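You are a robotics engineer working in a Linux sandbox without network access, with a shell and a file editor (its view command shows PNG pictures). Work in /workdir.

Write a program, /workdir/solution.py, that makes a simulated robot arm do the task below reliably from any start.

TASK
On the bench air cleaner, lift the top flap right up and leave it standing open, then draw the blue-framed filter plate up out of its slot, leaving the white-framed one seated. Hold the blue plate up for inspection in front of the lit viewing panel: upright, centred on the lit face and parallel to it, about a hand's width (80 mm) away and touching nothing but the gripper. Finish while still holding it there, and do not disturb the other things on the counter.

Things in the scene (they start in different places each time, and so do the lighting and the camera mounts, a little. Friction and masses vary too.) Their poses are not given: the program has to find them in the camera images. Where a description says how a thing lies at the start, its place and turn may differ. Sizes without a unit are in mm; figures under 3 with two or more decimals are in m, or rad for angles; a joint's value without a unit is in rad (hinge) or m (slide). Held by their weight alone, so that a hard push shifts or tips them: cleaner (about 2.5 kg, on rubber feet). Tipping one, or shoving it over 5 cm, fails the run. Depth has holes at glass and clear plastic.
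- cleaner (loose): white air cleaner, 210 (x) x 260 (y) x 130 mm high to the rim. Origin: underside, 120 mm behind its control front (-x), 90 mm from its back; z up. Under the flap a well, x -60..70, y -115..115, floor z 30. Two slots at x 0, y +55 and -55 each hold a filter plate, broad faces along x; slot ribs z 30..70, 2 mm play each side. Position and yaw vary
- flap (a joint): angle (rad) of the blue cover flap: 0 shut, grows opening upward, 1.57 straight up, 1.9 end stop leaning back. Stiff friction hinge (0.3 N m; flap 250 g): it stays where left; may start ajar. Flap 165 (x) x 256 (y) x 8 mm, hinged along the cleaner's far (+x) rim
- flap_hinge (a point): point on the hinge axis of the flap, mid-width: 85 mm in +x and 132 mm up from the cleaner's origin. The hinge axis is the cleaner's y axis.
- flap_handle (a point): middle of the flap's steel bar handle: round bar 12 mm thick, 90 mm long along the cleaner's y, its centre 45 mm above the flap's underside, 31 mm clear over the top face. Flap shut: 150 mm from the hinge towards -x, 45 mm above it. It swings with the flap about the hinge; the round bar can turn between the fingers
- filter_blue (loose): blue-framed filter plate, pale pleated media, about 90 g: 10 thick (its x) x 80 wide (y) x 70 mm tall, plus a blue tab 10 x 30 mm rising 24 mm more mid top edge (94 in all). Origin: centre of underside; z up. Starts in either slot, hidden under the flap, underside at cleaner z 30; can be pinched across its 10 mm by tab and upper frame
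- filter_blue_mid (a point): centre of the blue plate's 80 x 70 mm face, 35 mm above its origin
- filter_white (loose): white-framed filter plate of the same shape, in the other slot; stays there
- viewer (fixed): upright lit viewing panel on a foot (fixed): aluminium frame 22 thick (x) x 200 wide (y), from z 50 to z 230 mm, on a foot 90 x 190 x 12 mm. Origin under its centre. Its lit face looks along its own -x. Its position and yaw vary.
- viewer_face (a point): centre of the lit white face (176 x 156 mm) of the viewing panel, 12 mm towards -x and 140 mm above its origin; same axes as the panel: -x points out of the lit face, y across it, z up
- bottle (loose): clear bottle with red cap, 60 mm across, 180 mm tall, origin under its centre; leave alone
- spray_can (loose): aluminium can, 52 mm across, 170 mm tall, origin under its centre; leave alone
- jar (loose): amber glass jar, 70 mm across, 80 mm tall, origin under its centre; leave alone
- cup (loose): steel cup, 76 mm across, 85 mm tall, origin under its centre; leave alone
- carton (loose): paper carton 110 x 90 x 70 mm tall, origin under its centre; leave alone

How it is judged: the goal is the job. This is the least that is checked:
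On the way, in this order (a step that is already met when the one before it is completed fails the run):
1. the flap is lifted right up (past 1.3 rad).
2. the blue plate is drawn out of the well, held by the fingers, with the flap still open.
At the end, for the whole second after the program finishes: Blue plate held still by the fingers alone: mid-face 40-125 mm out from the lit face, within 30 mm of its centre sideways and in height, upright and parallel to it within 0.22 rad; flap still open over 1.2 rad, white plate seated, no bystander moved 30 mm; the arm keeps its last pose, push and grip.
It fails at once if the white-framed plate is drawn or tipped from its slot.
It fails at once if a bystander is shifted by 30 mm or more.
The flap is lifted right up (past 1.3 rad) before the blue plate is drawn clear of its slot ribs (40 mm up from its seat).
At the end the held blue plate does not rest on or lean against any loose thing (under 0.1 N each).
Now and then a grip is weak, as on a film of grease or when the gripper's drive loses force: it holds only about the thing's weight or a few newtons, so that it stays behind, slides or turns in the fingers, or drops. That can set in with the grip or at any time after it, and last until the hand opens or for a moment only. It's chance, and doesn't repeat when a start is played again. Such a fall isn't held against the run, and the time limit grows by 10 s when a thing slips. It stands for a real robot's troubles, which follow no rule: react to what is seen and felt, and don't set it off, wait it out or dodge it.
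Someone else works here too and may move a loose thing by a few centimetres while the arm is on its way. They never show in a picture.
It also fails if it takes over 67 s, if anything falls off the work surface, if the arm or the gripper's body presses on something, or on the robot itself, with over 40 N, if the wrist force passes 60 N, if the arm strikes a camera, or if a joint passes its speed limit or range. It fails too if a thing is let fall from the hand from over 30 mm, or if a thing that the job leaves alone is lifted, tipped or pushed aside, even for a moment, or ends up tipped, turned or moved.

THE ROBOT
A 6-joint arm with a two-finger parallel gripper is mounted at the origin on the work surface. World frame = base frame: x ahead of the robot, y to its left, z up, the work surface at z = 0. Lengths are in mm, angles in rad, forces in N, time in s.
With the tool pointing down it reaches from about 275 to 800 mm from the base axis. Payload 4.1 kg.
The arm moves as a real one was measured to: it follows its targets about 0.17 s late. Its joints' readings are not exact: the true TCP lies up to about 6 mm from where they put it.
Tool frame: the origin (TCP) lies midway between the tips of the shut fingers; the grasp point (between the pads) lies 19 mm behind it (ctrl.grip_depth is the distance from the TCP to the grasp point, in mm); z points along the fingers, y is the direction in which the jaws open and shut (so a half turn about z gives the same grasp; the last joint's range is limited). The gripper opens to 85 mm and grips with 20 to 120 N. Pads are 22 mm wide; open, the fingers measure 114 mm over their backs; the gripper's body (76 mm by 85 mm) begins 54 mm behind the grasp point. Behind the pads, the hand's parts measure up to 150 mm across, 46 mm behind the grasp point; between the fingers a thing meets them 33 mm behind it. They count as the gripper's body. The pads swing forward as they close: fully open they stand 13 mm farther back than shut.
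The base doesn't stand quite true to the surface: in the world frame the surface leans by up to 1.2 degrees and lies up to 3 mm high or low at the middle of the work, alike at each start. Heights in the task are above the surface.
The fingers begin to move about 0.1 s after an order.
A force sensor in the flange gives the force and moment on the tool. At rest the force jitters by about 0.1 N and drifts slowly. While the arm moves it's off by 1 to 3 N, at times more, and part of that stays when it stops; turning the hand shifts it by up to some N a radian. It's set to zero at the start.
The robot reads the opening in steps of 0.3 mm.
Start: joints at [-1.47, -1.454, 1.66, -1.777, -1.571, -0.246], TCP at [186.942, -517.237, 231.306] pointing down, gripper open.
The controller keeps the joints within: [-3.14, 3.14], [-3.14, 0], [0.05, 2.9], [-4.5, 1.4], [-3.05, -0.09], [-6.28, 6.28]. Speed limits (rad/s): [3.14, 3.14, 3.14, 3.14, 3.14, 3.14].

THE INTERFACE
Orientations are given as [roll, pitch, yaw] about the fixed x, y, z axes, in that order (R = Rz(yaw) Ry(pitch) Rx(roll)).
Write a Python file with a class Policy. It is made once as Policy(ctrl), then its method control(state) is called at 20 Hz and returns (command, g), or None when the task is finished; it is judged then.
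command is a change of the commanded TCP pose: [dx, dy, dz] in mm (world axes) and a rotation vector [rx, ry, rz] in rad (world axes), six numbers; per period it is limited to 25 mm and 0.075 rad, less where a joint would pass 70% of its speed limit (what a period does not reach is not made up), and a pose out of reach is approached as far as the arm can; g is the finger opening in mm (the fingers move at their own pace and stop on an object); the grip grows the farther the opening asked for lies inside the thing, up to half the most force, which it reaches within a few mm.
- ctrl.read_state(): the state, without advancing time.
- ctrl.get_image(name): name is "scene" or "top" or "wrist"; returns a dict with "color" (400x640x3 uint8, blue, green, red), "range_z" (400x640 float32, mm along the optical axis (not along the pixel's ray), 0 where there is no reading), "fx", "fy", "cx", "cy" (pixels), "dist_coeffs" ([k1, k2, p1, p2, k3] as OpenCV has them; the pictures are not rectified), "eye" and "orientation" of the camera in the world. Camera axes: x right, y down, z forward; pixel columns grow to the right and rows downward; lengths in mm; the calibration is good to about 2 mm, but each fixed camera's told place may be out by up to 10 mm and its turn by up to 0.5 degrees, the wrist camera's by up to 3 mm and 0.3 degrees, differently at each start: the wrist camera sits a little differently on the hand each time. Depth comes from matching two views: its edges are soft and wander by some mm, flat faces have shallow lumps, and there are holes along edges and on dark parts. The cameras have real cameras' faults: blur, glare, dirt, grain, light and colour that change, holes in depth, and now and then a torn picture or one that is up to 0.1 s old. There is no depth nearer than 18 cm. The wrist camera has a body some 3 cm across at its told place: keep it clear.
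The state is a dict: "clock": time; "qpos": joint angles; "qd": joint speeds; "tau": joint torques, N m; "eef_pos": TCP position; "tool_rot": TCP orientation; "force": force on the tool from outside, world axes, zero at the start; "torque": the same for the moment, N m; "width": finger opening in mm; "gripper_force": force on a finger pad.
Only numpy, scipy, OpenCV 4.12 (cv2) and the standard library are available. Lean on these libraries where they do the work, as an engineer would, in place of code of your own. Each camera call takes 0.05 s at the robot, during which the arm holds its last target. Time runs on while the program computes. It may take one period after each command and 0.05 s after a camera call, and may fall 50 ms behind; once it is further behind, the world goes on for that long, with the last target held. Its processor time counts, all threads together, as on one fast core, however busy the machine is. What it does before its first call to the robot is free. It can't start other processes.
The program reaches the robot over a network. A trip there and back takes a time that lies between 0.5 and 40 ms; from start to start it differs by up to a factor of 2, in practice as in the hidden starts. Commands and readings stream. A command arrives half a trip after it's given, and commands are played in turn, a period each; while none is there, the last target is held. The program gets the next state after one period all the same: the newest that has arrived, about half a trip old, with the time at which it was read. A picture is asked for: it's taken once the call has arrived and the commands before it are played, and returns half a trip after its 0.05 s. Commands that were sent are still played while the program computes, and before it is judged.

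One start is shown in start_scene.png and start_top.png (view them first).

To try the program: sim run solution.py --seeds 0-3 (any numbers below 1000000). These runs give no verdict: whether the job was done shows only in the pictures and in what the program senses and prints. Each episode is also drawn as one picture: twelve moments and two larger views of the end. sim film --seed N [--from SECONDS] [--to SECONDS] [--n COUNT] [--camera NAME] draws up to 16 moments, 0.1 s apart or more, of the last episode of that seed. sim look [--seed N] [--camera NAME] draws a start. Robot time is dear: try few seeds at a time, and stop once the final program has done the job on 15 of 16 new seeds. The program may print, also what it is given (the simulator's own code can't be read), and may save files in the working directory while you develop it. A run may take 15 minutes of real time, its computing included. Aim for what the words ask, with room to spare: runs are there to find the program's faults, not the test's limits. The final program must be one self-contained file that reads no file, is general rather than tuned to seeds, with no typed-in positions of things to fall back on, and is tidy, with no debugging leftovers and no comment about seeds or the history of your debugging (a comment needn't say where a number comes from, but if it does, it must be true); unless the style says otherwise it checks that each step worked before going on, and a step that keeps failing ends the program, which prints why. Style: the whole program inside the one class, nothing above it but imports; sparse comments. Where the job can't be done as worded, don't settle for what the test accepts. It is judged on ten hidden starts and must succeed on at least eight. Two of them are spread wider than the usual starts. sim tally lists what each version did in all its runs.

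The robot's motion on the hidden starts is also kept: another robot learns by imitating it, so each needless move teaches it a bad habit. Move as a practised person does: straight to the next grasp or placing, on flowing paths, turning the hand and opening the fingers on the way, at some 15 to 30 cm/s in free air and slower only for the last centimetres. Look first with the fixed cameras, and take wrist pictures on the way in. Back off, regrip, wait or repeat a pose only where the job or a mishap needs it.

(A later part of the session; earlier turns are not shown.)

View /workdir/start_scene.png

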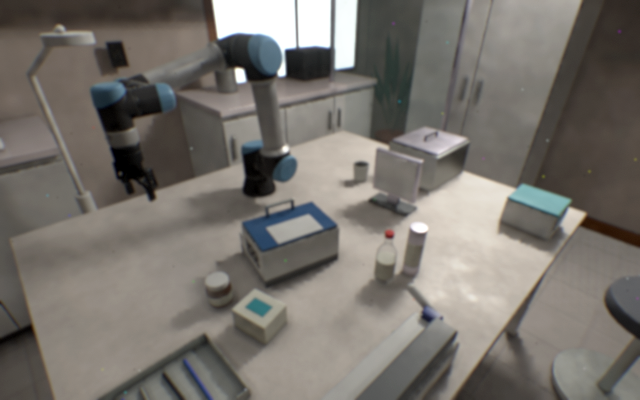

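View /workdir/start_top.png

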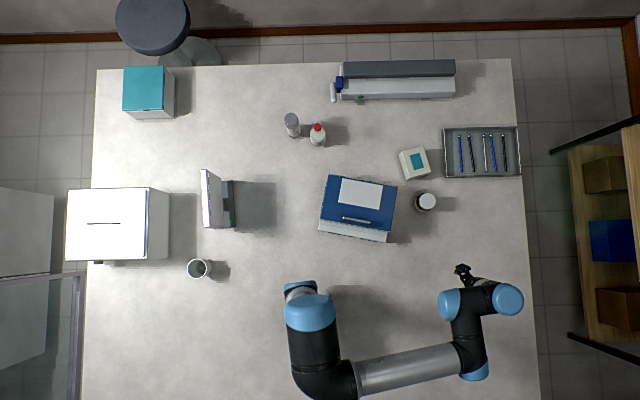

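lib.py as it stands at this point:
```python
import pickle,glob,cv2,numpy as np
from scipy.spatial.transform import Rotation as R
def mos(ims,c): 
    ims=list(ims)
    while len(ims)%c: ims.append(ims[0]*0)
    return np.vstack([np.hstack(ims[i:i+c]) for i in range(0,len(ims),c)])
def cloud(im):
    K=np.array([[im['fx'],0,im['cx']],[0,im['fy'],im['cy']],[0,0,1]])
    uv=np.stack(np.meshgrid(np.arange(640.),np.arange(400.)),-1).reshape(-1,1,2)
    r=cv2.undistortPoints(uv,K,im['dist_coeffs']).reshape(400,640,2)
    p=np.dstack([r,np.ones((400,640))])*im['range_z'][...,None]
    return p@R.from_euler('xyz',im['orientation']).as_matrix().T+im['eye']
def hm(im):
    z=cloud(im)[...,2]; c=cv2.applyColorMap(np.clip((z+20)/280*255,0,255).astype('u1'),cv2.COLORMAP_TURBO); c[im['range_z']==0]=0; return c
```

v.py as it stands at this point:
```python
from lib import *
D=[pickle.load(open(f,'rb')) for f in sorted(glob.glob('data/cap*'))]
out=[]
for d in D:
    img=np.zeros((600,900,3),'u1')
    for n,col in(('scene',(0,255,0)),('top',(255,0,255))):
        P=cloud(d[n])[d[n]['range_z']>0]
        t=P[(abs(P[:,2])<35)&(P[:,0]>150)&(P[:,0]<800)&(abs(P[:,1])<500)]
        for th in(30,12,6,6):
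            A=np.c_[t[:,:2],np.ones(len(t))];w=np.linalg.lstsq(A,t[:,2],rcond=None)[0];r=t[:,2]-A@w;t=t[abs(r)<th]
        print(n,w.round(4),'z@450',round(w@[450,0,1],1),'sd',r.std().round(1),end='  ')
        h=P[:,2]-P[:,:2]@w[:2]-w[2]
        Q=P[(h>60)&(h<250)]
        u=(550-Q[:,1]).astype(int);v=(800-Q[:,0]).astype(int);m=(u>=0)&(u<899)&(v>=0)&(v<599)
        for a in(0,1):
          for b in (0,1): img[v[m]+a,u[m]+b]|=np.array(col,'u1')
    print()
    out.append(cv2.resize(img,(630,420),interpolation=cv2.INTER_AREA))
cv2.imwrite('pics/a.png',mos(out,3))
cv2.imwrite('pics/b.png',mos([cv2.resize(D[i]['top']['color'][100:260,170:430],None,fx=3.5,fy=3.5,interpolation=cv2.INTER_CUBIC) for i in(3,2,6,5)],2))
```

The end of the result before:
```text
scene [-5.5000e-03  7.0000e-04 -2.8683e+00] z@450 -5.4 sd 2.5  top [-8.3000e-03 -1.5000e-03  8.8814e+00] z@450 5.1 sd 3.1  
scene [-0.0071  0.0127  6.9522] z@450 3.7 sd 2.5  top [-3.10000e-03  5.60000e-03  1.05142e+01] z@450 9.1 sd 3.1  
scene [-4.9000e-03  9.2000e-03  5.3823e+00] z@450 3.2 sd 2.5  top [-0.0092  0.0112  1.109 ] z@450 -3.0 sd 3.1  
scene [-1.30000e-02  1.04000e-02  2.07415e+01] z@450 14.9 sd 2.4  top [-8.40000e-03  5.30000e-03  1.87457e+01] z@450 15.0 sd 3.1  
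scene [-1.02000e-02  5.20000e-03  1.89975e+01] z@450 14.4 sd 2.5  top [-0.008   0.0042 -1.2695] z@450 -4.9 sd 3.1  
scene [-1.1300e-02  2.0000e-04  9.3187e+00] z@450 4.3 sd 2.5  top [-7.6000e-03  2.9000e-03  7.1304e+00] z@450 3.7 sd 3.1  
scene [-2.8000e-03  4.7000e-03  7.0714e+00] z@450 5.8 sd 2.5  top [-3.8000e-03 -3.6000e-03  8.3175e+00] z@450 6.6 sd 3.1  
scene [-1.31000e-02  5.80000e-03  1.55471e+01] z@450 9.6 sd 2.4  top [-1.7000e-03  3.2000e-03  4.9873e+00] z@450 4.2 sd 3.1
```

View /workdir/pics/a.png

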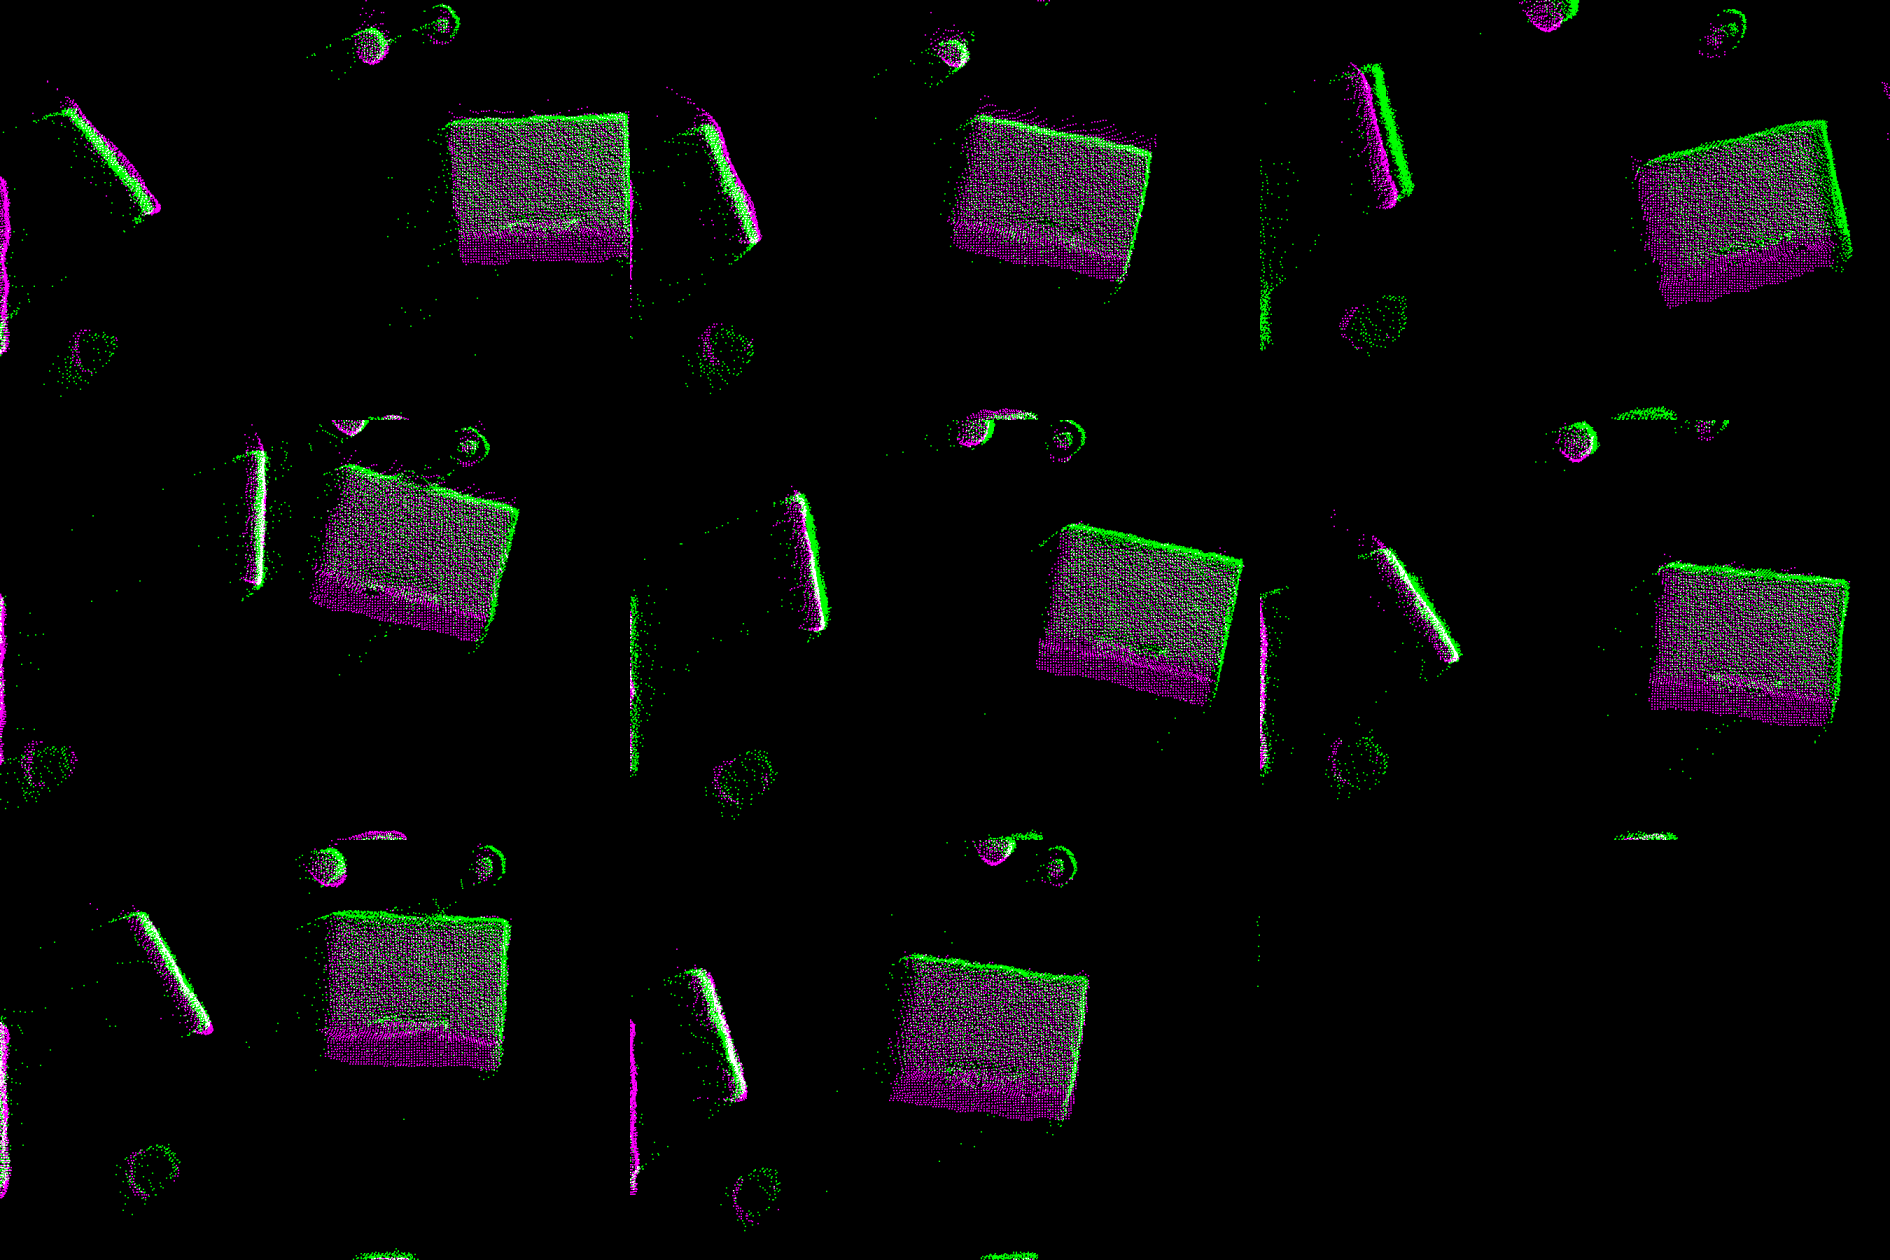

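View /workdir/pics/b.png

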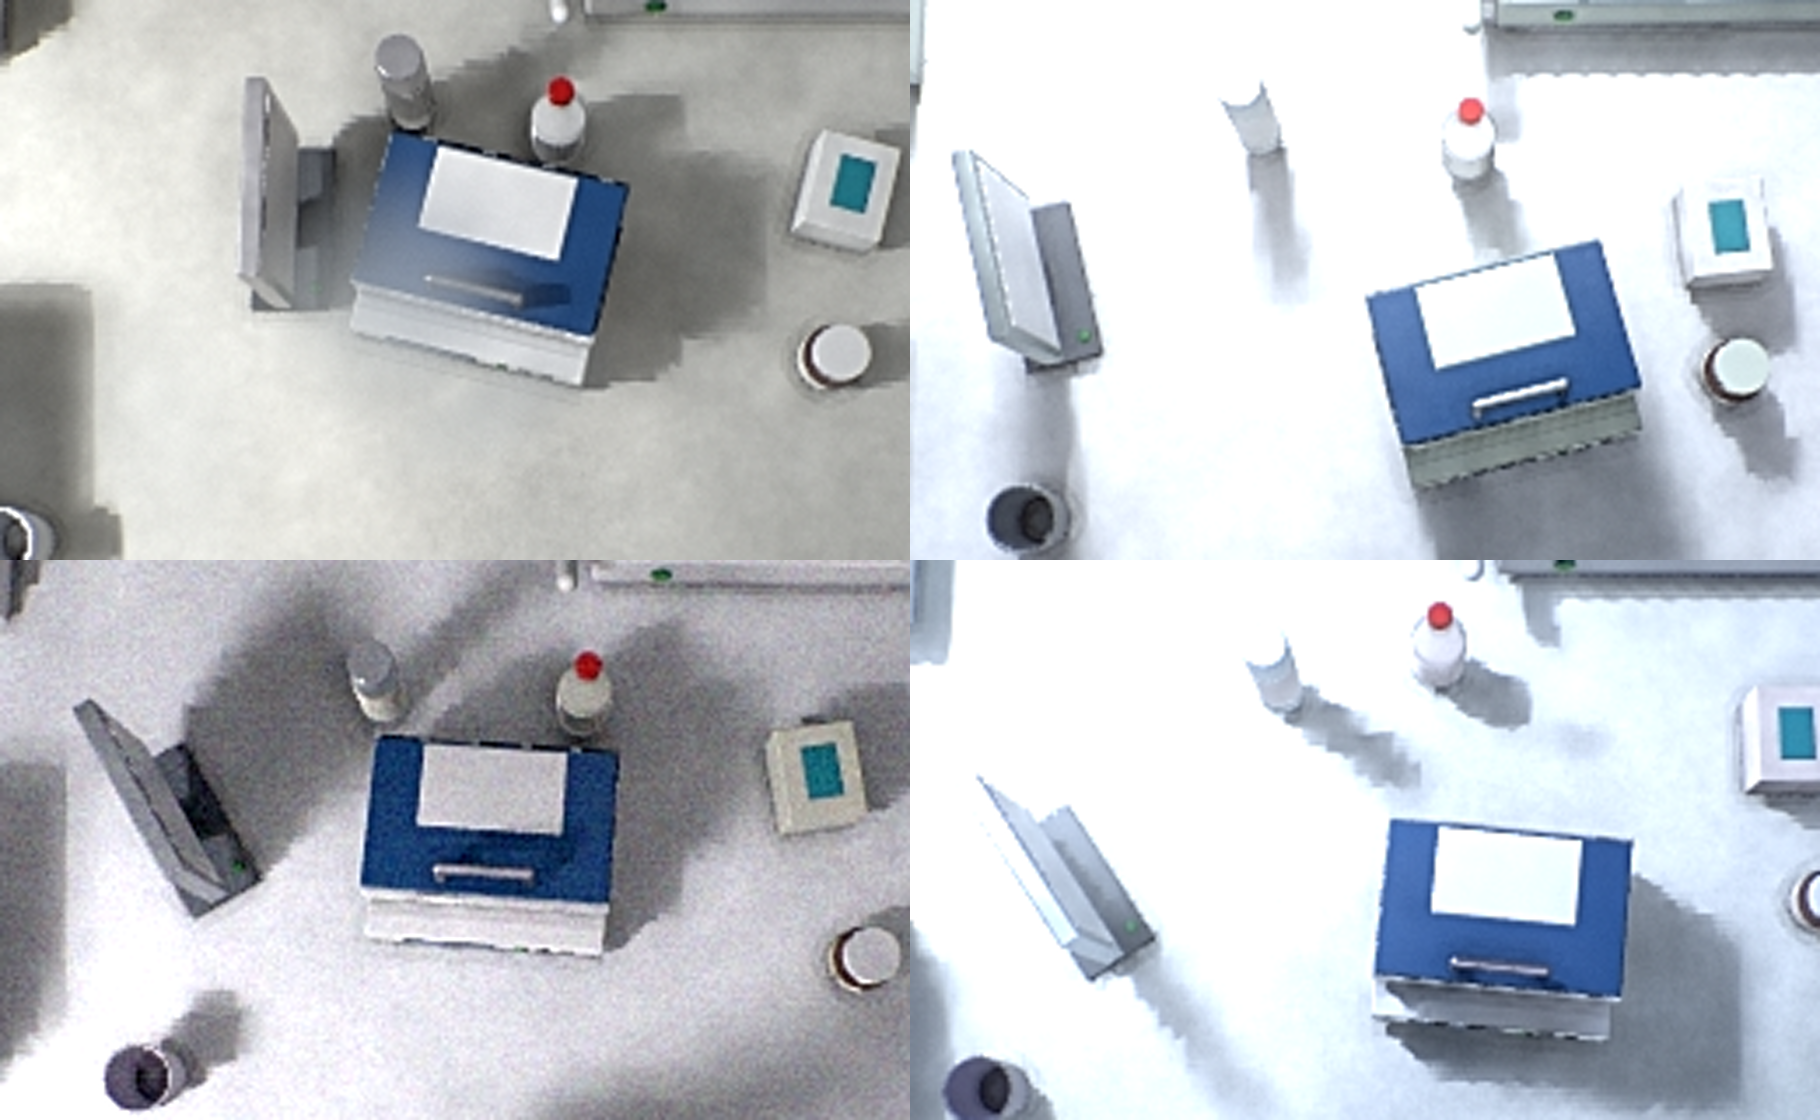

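```bash
cd /workdir; cat > p1.py <<'E'
import pickle,time,os,cv2,numpy as np
from scipy.spatial.transform import Rotation as R
def cloud(im):
    K=np.array([[im['fx'],0,im['cx']],[0,im['fy'],im['cy']],[0,0,1]])
    uv=np.stack(np.meshgrid(np.arange(640.),np.arange(400.)),-1).reshape(-1,1,2)
    r=cv2.undistortPoints(uv,K,im['dist_coeffs']).reshape(400,640,2)
    p=np.dstack([r,np.ones((400,640))])*im['range_z'][...,None]
    return p@R.from_euler('xyz',im['orientation']).as_matrix().T+im['eye']
class Policy:
    def __init__(s,c): s.c=c; s.g=s.run(); s.log=[]; s.ims=[]
    def control(s,st):
        s.s=st
        r=next(s.g,None)
        if r is None: pickle.dump((s.log,s.ims),open('/workdir/data/p1_%d.pkl'%s.id,'wb'))
        else: s.log.append((st,s.p.copy(),r))
        return r
    def pic(s,n):
        t=s.s['clock'];im=s.c.get_image(n);im['name']=n;im['t']=t;im['st']=s.c.read_state();s.ims.append(im);return im
    def move(s,p,r,T,g,every=0):
        p0,r0=s.p.copy(),s.r;n=int(T*20);w=(r*r0.inv()).as_rotvec();f0=0
        for i in range(1,n+1):
            u=i/n;f=u*u*(3-2*u);s.p=p0+(p-p0)*f
            yield np.r_[(p-p0)*(f-f0),w*(f-f0)],g
            f0=f
            if every and i%every==0:s.pic('wrist')
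        s.r=r
    def run(s):
        s.p=s.s['eef_pos'].copy();s.r=R.from_euler('xyz',s.s['tool_rot'])
        im=s.pic('top');s.pic('scene');P=cloud(im);c=im['color'].astype(float);s.id=int(im['eye'][2]*10)
        m=((c[...,0]-c[...,2])/(c[...,0]+c[...,2]+10)>.15)&(P[...,2]>115)&(P[...,2]<200)&(P[...,0]>250)&(im['range_z']>0)
        n,l,st,_=cv2.connectedComponentsWithStats(m.astype('u1'));Q=P[l==1+st[1:,4].argmax()]
        (x,y),(a,b),an=cv2.minAreaRect(Q[:,:2].astype('f4'));yaw=np.radians(an if a<b else an-90);yaw=(yaw+np.pi/2)%np.pi-np.pi/2
        print(s.id,x,y,a,b,yaw)
        h=np.array([x-68*np.cos(yaw),y-68*np.sin(yaw),280]);r=R.from_euler('xyz',[np.pi,0,yaw-np.pi/2])
        yield from s.move(h,r,2.5,45,6)
        yield from s.move(h,r,.5,45,10)
        yield from s.move(h-[0,0,50],r,.6,45)
        yield from s.move(s.p,r,.6,45,12)
        yield from s.move(s.p,r,.8,10,16)
        s.pic('scene');s.pic('top')
E
sim run p1.py --seeds 0-1; ls data
cat > v.py <<'E'
from lib import *
np.set_printoptions(precision=2,suppress=True,linewidth=200)
for k,f in enumerate(sorted(glob.glob('data/p1*'))):
    log,ims=pickle.load(open(f,'rb'))
    W=[i for i in ims if i['name']=='wrist']
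    cv2.imwrite('pics/w%d.png'%k,mos([w['color'] for w in W[2:]]+[hm(W[i]) for i in(5,8,9)],3))
    if k==0:
        for st,p,r in log: print(round(st['clock'],3),p,st['eef_pos'],st['force'],round(st['width'],1))
        for w in W: print(w['t'],w['st']['clock'],w['eye'],R.from_euler('xyz',w['st']['tool_rot']).inv().apply(w['eye']-w['st']['eef_pos']),(R.from_euler('xyz',w['st']['tool_rot']).inv()*R.from_euler('xyz',w['orientation'])).as_euler('xyz',degrees=True))
E
python3 v.py
```

View /workdir/pics/w0.png

View /workdir/pics/w1.png

```text
seed 0: ran (7.43 s)
  peaks (forces smoothed over 0.04 s; joint_speed as a share of its limit): {'wrist_N': 3.06, 'joint_speed': 0.67}
  printed:
    14350 953.812744140625 609.49658203125 162.73277282714844 173.65980529785156 1.4955971797265475
seed 1: ran (7.48 s)
  peaks (forces smoothed over 0.04 s; joint_speed as a share of its limit): {'wrist_N': 1.57, 'joint_speed': 0.19}
  printed:
    14531 505.8148193359375 -127.28749084472656 168.05902099609375 258.44781494140625 0.2181464324624678
seed 0 drawn, picture: /workdir/pics/film_10_0.png
seed 1 drawn, picture: /workdir/pics/film_10_1.png
2 run
cap_1799215974544_893.pkl
cap_1799215974577_895.pkl
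cap_1799215974651_892.pkl
cap_1799215974728_894.pkl
cap_1799215982332_1692.pkl
cap_1799215982557_1694.pkl
cap_1799215982820_1698.pkl
cap_1799215983107_1701.pkl
p1_14350.pkl
p1_14531.pkl
0.0 [ 187.85 -515.98  231.36] [ 186.94 -517.23  231.3 ] [0. 0. 0.] 85.5
0.183 [ 190.5  -512.29  231.53] [ 186.94 -517.24  231.31] [ 0.12  0.16 -0.  ] 85.5
0.233 [ 194.84 -506.25  231.81] [ 187.02 -517.16  231.3 ] [-0.36 -0.32 -0.26] 85.5
0.283 [ 200.79 -497.99  232.19] [ 187.35 -516.67  231.31] [-0.33 -1.76 -0.24] 83.0
0.333 [ 208.27 -487.58  232.67] [ 188.45 -515.06  231.3 ] [-1.57 -1.43 -0.18] 76.4
0.383 [ 217.22 -475.15  233.24] [ 190.71 -511.95  231.43] [-1.61 -0.97  0.24] 69.9
0.433 [ 227.55 -460.78  233.9 ] [ 194.36 -506.96  231.66] [-1.66 -1.53 -0.3 ] 62.7
0.558 [ 239.21 -444.58  234.64] [ 208.23 -488.08  232.68] [-0.39  1.9  -0.94] 45.6
0.608 [ 252.1  -426.66  235.47] [ 212.63 -481.98  233.06] [-1.52 -1.19  0.26] 44.9
0.658 [ 266.17 -407.1   236.37] [ 218.19 -474.3   233.34] [-2.54 -1.11 -0.15] 44.9
0.708 [ 281.33 -386.03  237.34] [ 226.01 -463.69  233.78] [-3.32 -1.81  0.06] 44.9
0.758 [ 297.51 -363.53  238.37] [ 235.95 -450.36  234.42] [-4.05 -2.6   0.26] 44.9
0.808 [ 314.65 -339.71  239.47] [ 247.64 -434.7   235.22] [-2.93 -1.73 -0.41] 44.9
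0.933 [ 332.67 -314.67  240.62] [ 278.67 -392.32  237.41] [ 0.18  2.37 -1.48] 44.9
0.983 [ 351.48 -288.51  241.82] [ 286.81 -380.52  237.98] [-2.51 -0.91 -1.04] 44.9
1.033 [ 371.03 -261.33  243.07] [ 295.74 -367.97  238.42] [-2.86 -0.54  0.59] 44.9
1.083 [ 391.24 -233.24  244.36] [ 306.76 -352.93  239.01] [-3.12 -0.02 -0.09] 44.9
1.133 [ 412.03 -204.33  245.69] [ 319.36 -335.89  239.75] [-2.13  0.34 -0.96] 44.9
1.183 [ 433.34 -174.72  247.05] [ 332.91 -317.53  240.61] [-2.19 -0.44 -0.38] 44.9
1.317 [ 455.08 -144.49  248.44] [ 367.19 -269.77  242.9 ] [-1.94  3.27 -1.11] 44.9
1.367 [ 477.19 -113.76  249.86] [ 374.91 -258.23  243.41] [-4.09  1.36 -1.19] 44.9
1.417 [499.59 -82.62 251.29] [ 383.56 -245.98  243.88] [-4.98 -1.19 -1.39] 44.9
1.467 [522.22 -51.17 252.74] [ 394.38 -231.24  244.49] [-4.29 -1.02 -0.57] 44.9
1.517 [544.98 -19.52 254.19] [ 406.81 -214.42  245.33] [-3.81  0.18 -0.19] 44.9
1.567 [567.82  12.23 255.65] [ 420.23 -196.23  246.23] [-5.17 -0.41 -0.49] 44.9
1.692 [590.66  43.98 257.11] [ 452.86 -150.86  248.47] [-2.6   1.89 -0.89] 44.9
1.742 [613.43  75.63 258.57] [ 461.24 -138.33  248.94] [-4.07 -0.35 -0.29] 44.9
1.792 [636.05 107.07 260.01] [ 470.33 -125.44  249.5 ] [-6.58 -1.08 -1.29] 44.9
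1.842 [658.45 138.21 261.44] [ 481.39 -110.37  250.31] [-5.96 -1.56 -0.79] 44.9
1.892 [680.56 168.95 262.86] [493.96 -93.39 251.23] [-4.14 -0.87  0.08] 44.9
1.942 [702.31 199.17 264.25] [507.43 -75.11 252.22] [-4.23 -0.97 -0.76] 44.9
2.067 [723.61 228.79 265.61] [540.23 -29.5  254.41] [-3.79  0.96 -1.01] 44.9
2.117 [744.41 257.69 266.94] [548.62 -16.85 254.71] [-7.61 -1.75  0.24] 44.9
2.167 [764.61 285.79 268.23] [557.74  -3.92 255.29] [-7.89 -2.14 -0.91] 44.9
2.217 [784.16 312.96 269.48] [568.86  11.19 256.2 ] [-8.73 -3.39 -0.53] 44.9
2.267 [802.98 339.12 270.68] [581.5   28.21 257.24] [-7.68 -1.49  0.61] 44.9
2.317 [821.   364.16 271.84] [595.05  46.56 258.29] [-7.62 -0.87  1.09] 44.9
2.442 [838.13 387.98 272.93] [627.98  92.34 260.37] [-4.75  1.97 -1.22] 44.9
2.492 [854.32 410.48 273.97] [636.31 104.99 260.47] [-8.74 -2.77 -1.68] 44.9
2.542 [869.48 431.56 274.94] [645.44 117.88 261.09] [-10.01  -3.35  -0.57] 44.9
2.592 [883.55 451.11 275.83] [656.68 133.02 262.16] [-9.43 -3.17 -0.59] 44.9
2.642 [896.44 469.04 276.66] [669.49 150.12 263.34] [-7.84 -2.94 -0.33] 44.9
2.692 [908.09 485.24 277.4 ] [683.23 168.53 264.51] [-8.88 -2.92 -0.56] 44.9
2.825 [918.43 499.6  278.06] [716.76 215.33 266.38] [-6.14  0.27  0.56] 44.9
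2.875 [927.37 512.04 278.64] [723.66 226.22 266.09] [-7.93 -3.14 -1.07] 44.9
2.925 [934.86 522.44 279.11] [731.11 236.8  266.68] [-7.63 -3.82 -1.09] 44.9
2.975 [940.81 530.71 279.5 ] [739.91 248.57 267.75] [-8.16 -2.97 -0.45] 44.9
3.025 [945.15 536.74 279.77] [749.08 260.72 268.77] [-7.83 -3.88  0.91] 44.9
3.075 [947.8  540.43 279.94] [757.65 272.15 269.54] [-7.73 -1.41  0.26] 44.9
3.2 [948.7  541.69 280.  ] [772.49 292.43 270.27] [-7.9  -2.37 -0.13] 44.9
3.25 [948.7  541.69 280.  ] [774.75 296.39 269.69] [-7.86 -3.21  0.26] 44.9
3.3 [948.7  541.69 280.  ] [776.17 299.35 269.35] [-8.39 -2.97 -0.83] 44.9
3.35 [948.7  541.69 280.  ] [776.99 301.57 268.91] [-8.62 -3.59  0.06] 44.9
3.4 [948.7  541.69 280.  ] [777.34 303.04 268.51] [-9.01 -3.22 -0.08] 44.9
3.45 [948.7  541.69 280.  ] [777.47 303.88 268.37] [-9.11 -3.18 -0.09] 44.9
3.5 [948.7  541.69 280.  ] [777.53 304.34 268.25] [-9.09 -2.6  -0.07] 44.9
3.55 [948.7  541.69 280.  ] [777.56 304.6  268.23] [-9.11 -2.92 -0.12] 44.9
3.6 [948.7  541.69 280.  ] [777.56 304.73 268.26] [-9.42 -2.84 -0.4 ] 44.9
3.65 [948.7  541.69 280.  ] [777.57 304.8  268.28] [-9.19 -2.95 -0.39] 44.9
3.7 [948.7  541.69 280.  ] [777.57 304.84 268.31] [-9.19 -2.96 -0.48] 44.9
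3.75 [948.7  541.69 279.02] [777.59 304.87 268.34] [-9.01 -2.97 -0.83] 44.9
3.875 [948.7  541.69 276.3 ] [777.56 304.88 268.34] [-9.03 -3.31 -0.58] 44.9
3.925 [948.7  541.69 272.19] [777.58 304.89 268.24] [-9.38 -3.01 -0.48] 44.9
3.975 [948.7  541.69 267.04] [777.72 304.89 267.91] [-9.05 -3.21  0.02] 44.9
4.025 [948.7  541.69 261.19] [777.91 304.93 266.8 ] [-8.93 -2.25  0.4 ] 44.9
4.075 [948.7  541.69 255.  ] [778.08 304.97 264.7 ] [-8.5  -2.94  0.75] 44.9
4.125 [948.7  541.69 248.81] [778.21 305.01 261.55] [-8.   -4.15  0.46] 44.9
4.175 [948.7  541.69 242.96] [778.28 305.03 257.4 ] [-8.43 -3.26  0.41] 44.9
4.225 [948.7  541.69 237.81] [778.28 305.05 252.44] [-7.43 -3.87  0.7 ] 44.9
4.275 [948.7  541.69 233.7 ] [778.24 305.04 246.94] [-8.16 -2.97  0.37] 44.9
4.325 [948.7  541.69 230.98] [778.15 305.03 241.22] [-9.59 -2.92 -0.52] 44.9
4.375 [948.7  541.69 230.  ] [778.04 305.   235.61] [-8.85 -2.51 -0.  ] 44.9
4.425 [948.7  541.69 230.  ] [777.91 304.98 230.46] [-8.48 -2.68 -0.43] 44.9
4.475 [948.7  541.69 230.  ] [777.77 304.95 226.14] [-7.93 -2.48 -0.64] 44.9
4.525 [948.7  541.69 230.  ] [777.65 304.92 222.95] [-8.32 -2.95 -0.1 ] 44.9
4.575 [948.7  541.69 230.  ] [777.58 304.9  220.92] [-8.4  -2.93 -0.87] 44.9
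4.625 [948.7  541.69 230.  ] [777.55 304.9  219.78] [-8.87 -3.34 -0.19] 44.9
4.675 [948.7  541.69 230.  ] [777.57 304.89 219.19] [-8.94 -2.87 -0.45] 44.9
4.725 [948.7  541.69 230.  ] [777.56 304.89 218.83] [-8.57 -2.86 -0.04] 44.9
4.775 [948.7  541.69 230.  ] [777.55 304.89 218.6 ] [-8.81 -3.35 -0.02] 44.9
4.825 [948.7  541.69 230.  ] [777.56 304.88 218.49] [-8.87 -3.   -0.24] 44.9
4.875 [948.7  541.69 230.  ] [777.56 304.89 218.43] [-8.73 -3.2  -0.15] 44.9
4.925 [948.7  541.69 230.  ] [777.56 304.89 218.39] [-8.77 -3.16 -0.28] 44.9
4.975 [948.7  541.69 230.  ] [777.56 304.89 218.38] [-8.76 -3.15 -0.48] 44.9
5.025 [948.7  541.69 230.  ] [777.56 304.88 218.37] [-8.92 -2.96 -0.29] 44.9
5.15 [948.7  541.69 230.  ] [777.56 304.89 218.35] [-8.9  -3.02 -0.23] 44.9
5.2 [948.7  541.69 230.  ] [777.56 304.88 218.36] [-8.99 -3.03 -0.4 ] 44.9
5.25 [948.7  541.69 230.  ] [777.56 304.88 218.36] [-8.97 -3.48 -0.28] 42.4
5.3 [948.7  541.69 230.  ] [777.56 304.89 218.36] [-8.63 -2.9  -0.47] 35.6
5.35 [948.7  541.69 230.  ] [777.56 304.89 218.36] [-8.58 -2.76  0.15] 28.1
5.4 [948.7  541.69 230.  ] [777.56 304.89 218.35] [-8.87 -2.91 -0.44] 20.6
5.45 [948.7  541.69 230.  ] [777.56 304.89 218.35] [-8.79 -3.02 -0.16] 13.1
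5.5 [948.7  541.69 230.  ] [777.56 304.89 218.35] [-8.95 -3.12 -0.52] 10.0
5.55 [948.7  541.69 230.  ] [777.56 304.88 218.35] [-8.7  -3.25  0.12] 10.0
5.6 [948.7  541.69 230.  ] [777.56 304.89 218.36] [-8.95 -3.46 -0.39] 10.0
5.65 [948.7  541.69 230.  ] [777.56 304.89 218.36] [-8.95 -2.97 -0.03] 10.0
5.7 [948.7  541.69 230.  ] [777.56 304.88 218.35] [-9.03 -2.88 -0.26] 10.0
5.75 [948.7  541.69 230.  ] [777.56 304.89 218.36] [-8.72 -3.14 -0.42] 10.0
5.8 [948.7  541.69 230.  ] [777.56 304.88 218.36] [-8.85 -3.   -0.37] 10.0
5.85 [948.7  541.69 230.  ] [777.56 304.88 218.35] [-8.76 -3.16 -0.25] 10.0
0.4333 0.5083 [ 226.46 -563.03  372.72] [  71.27    2.01 -140.54] [-14.93  -0.09  90.5 ]
0.8083 0.8833 [ 288.63 -482.76  376.55] [  76.15   14.47 -140.02] [-14.94  -0.08  91.17]
1.1833 1.2667 [ 382.49 -358.83  381.97] [  74.7    21.66 -139.83] [-14.95  -0.08  91.89]
1.5667 1.6417 [ 478.5  -228.7   387.64] [  69.11   18.86 -139.95] [-14.94  -0.08  91.85]
1.9417 2.0167 [573.17 -96.24 393.65] [  64.24   19.08 -139.92] [-14.94  -0.08  91.87]
2.3167 2.3917 [665.67  37.53 399.73] [  59.64   18.15 -139.89] [-14.94  -0.08  91.67]
2.6917 2.775 [756.08 170.2  406.  ] [  54.61   19.47 -139.71] [-14.95  -0.08  91.45]
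3.075 3.15 [827.8  276.72 410.76] [  60.34    3.24 -140.4 ] [-14.94  -0.08  90.54]
3.75 3.825 [843.54 306.2  409.41] [  65.95   -6.83 -140.92] [-14.94  -0.09  90.01]
5.025 5.1 [843.53 306.22 359.43] [  65.95   -6.83 -140.92] [-14.94  -0.09  90.01]
5.9 5.9833 [843.53 306.22 359.42] [  65.94   -6.84 -140.93] [-14.94  -0.09  90.01]
```

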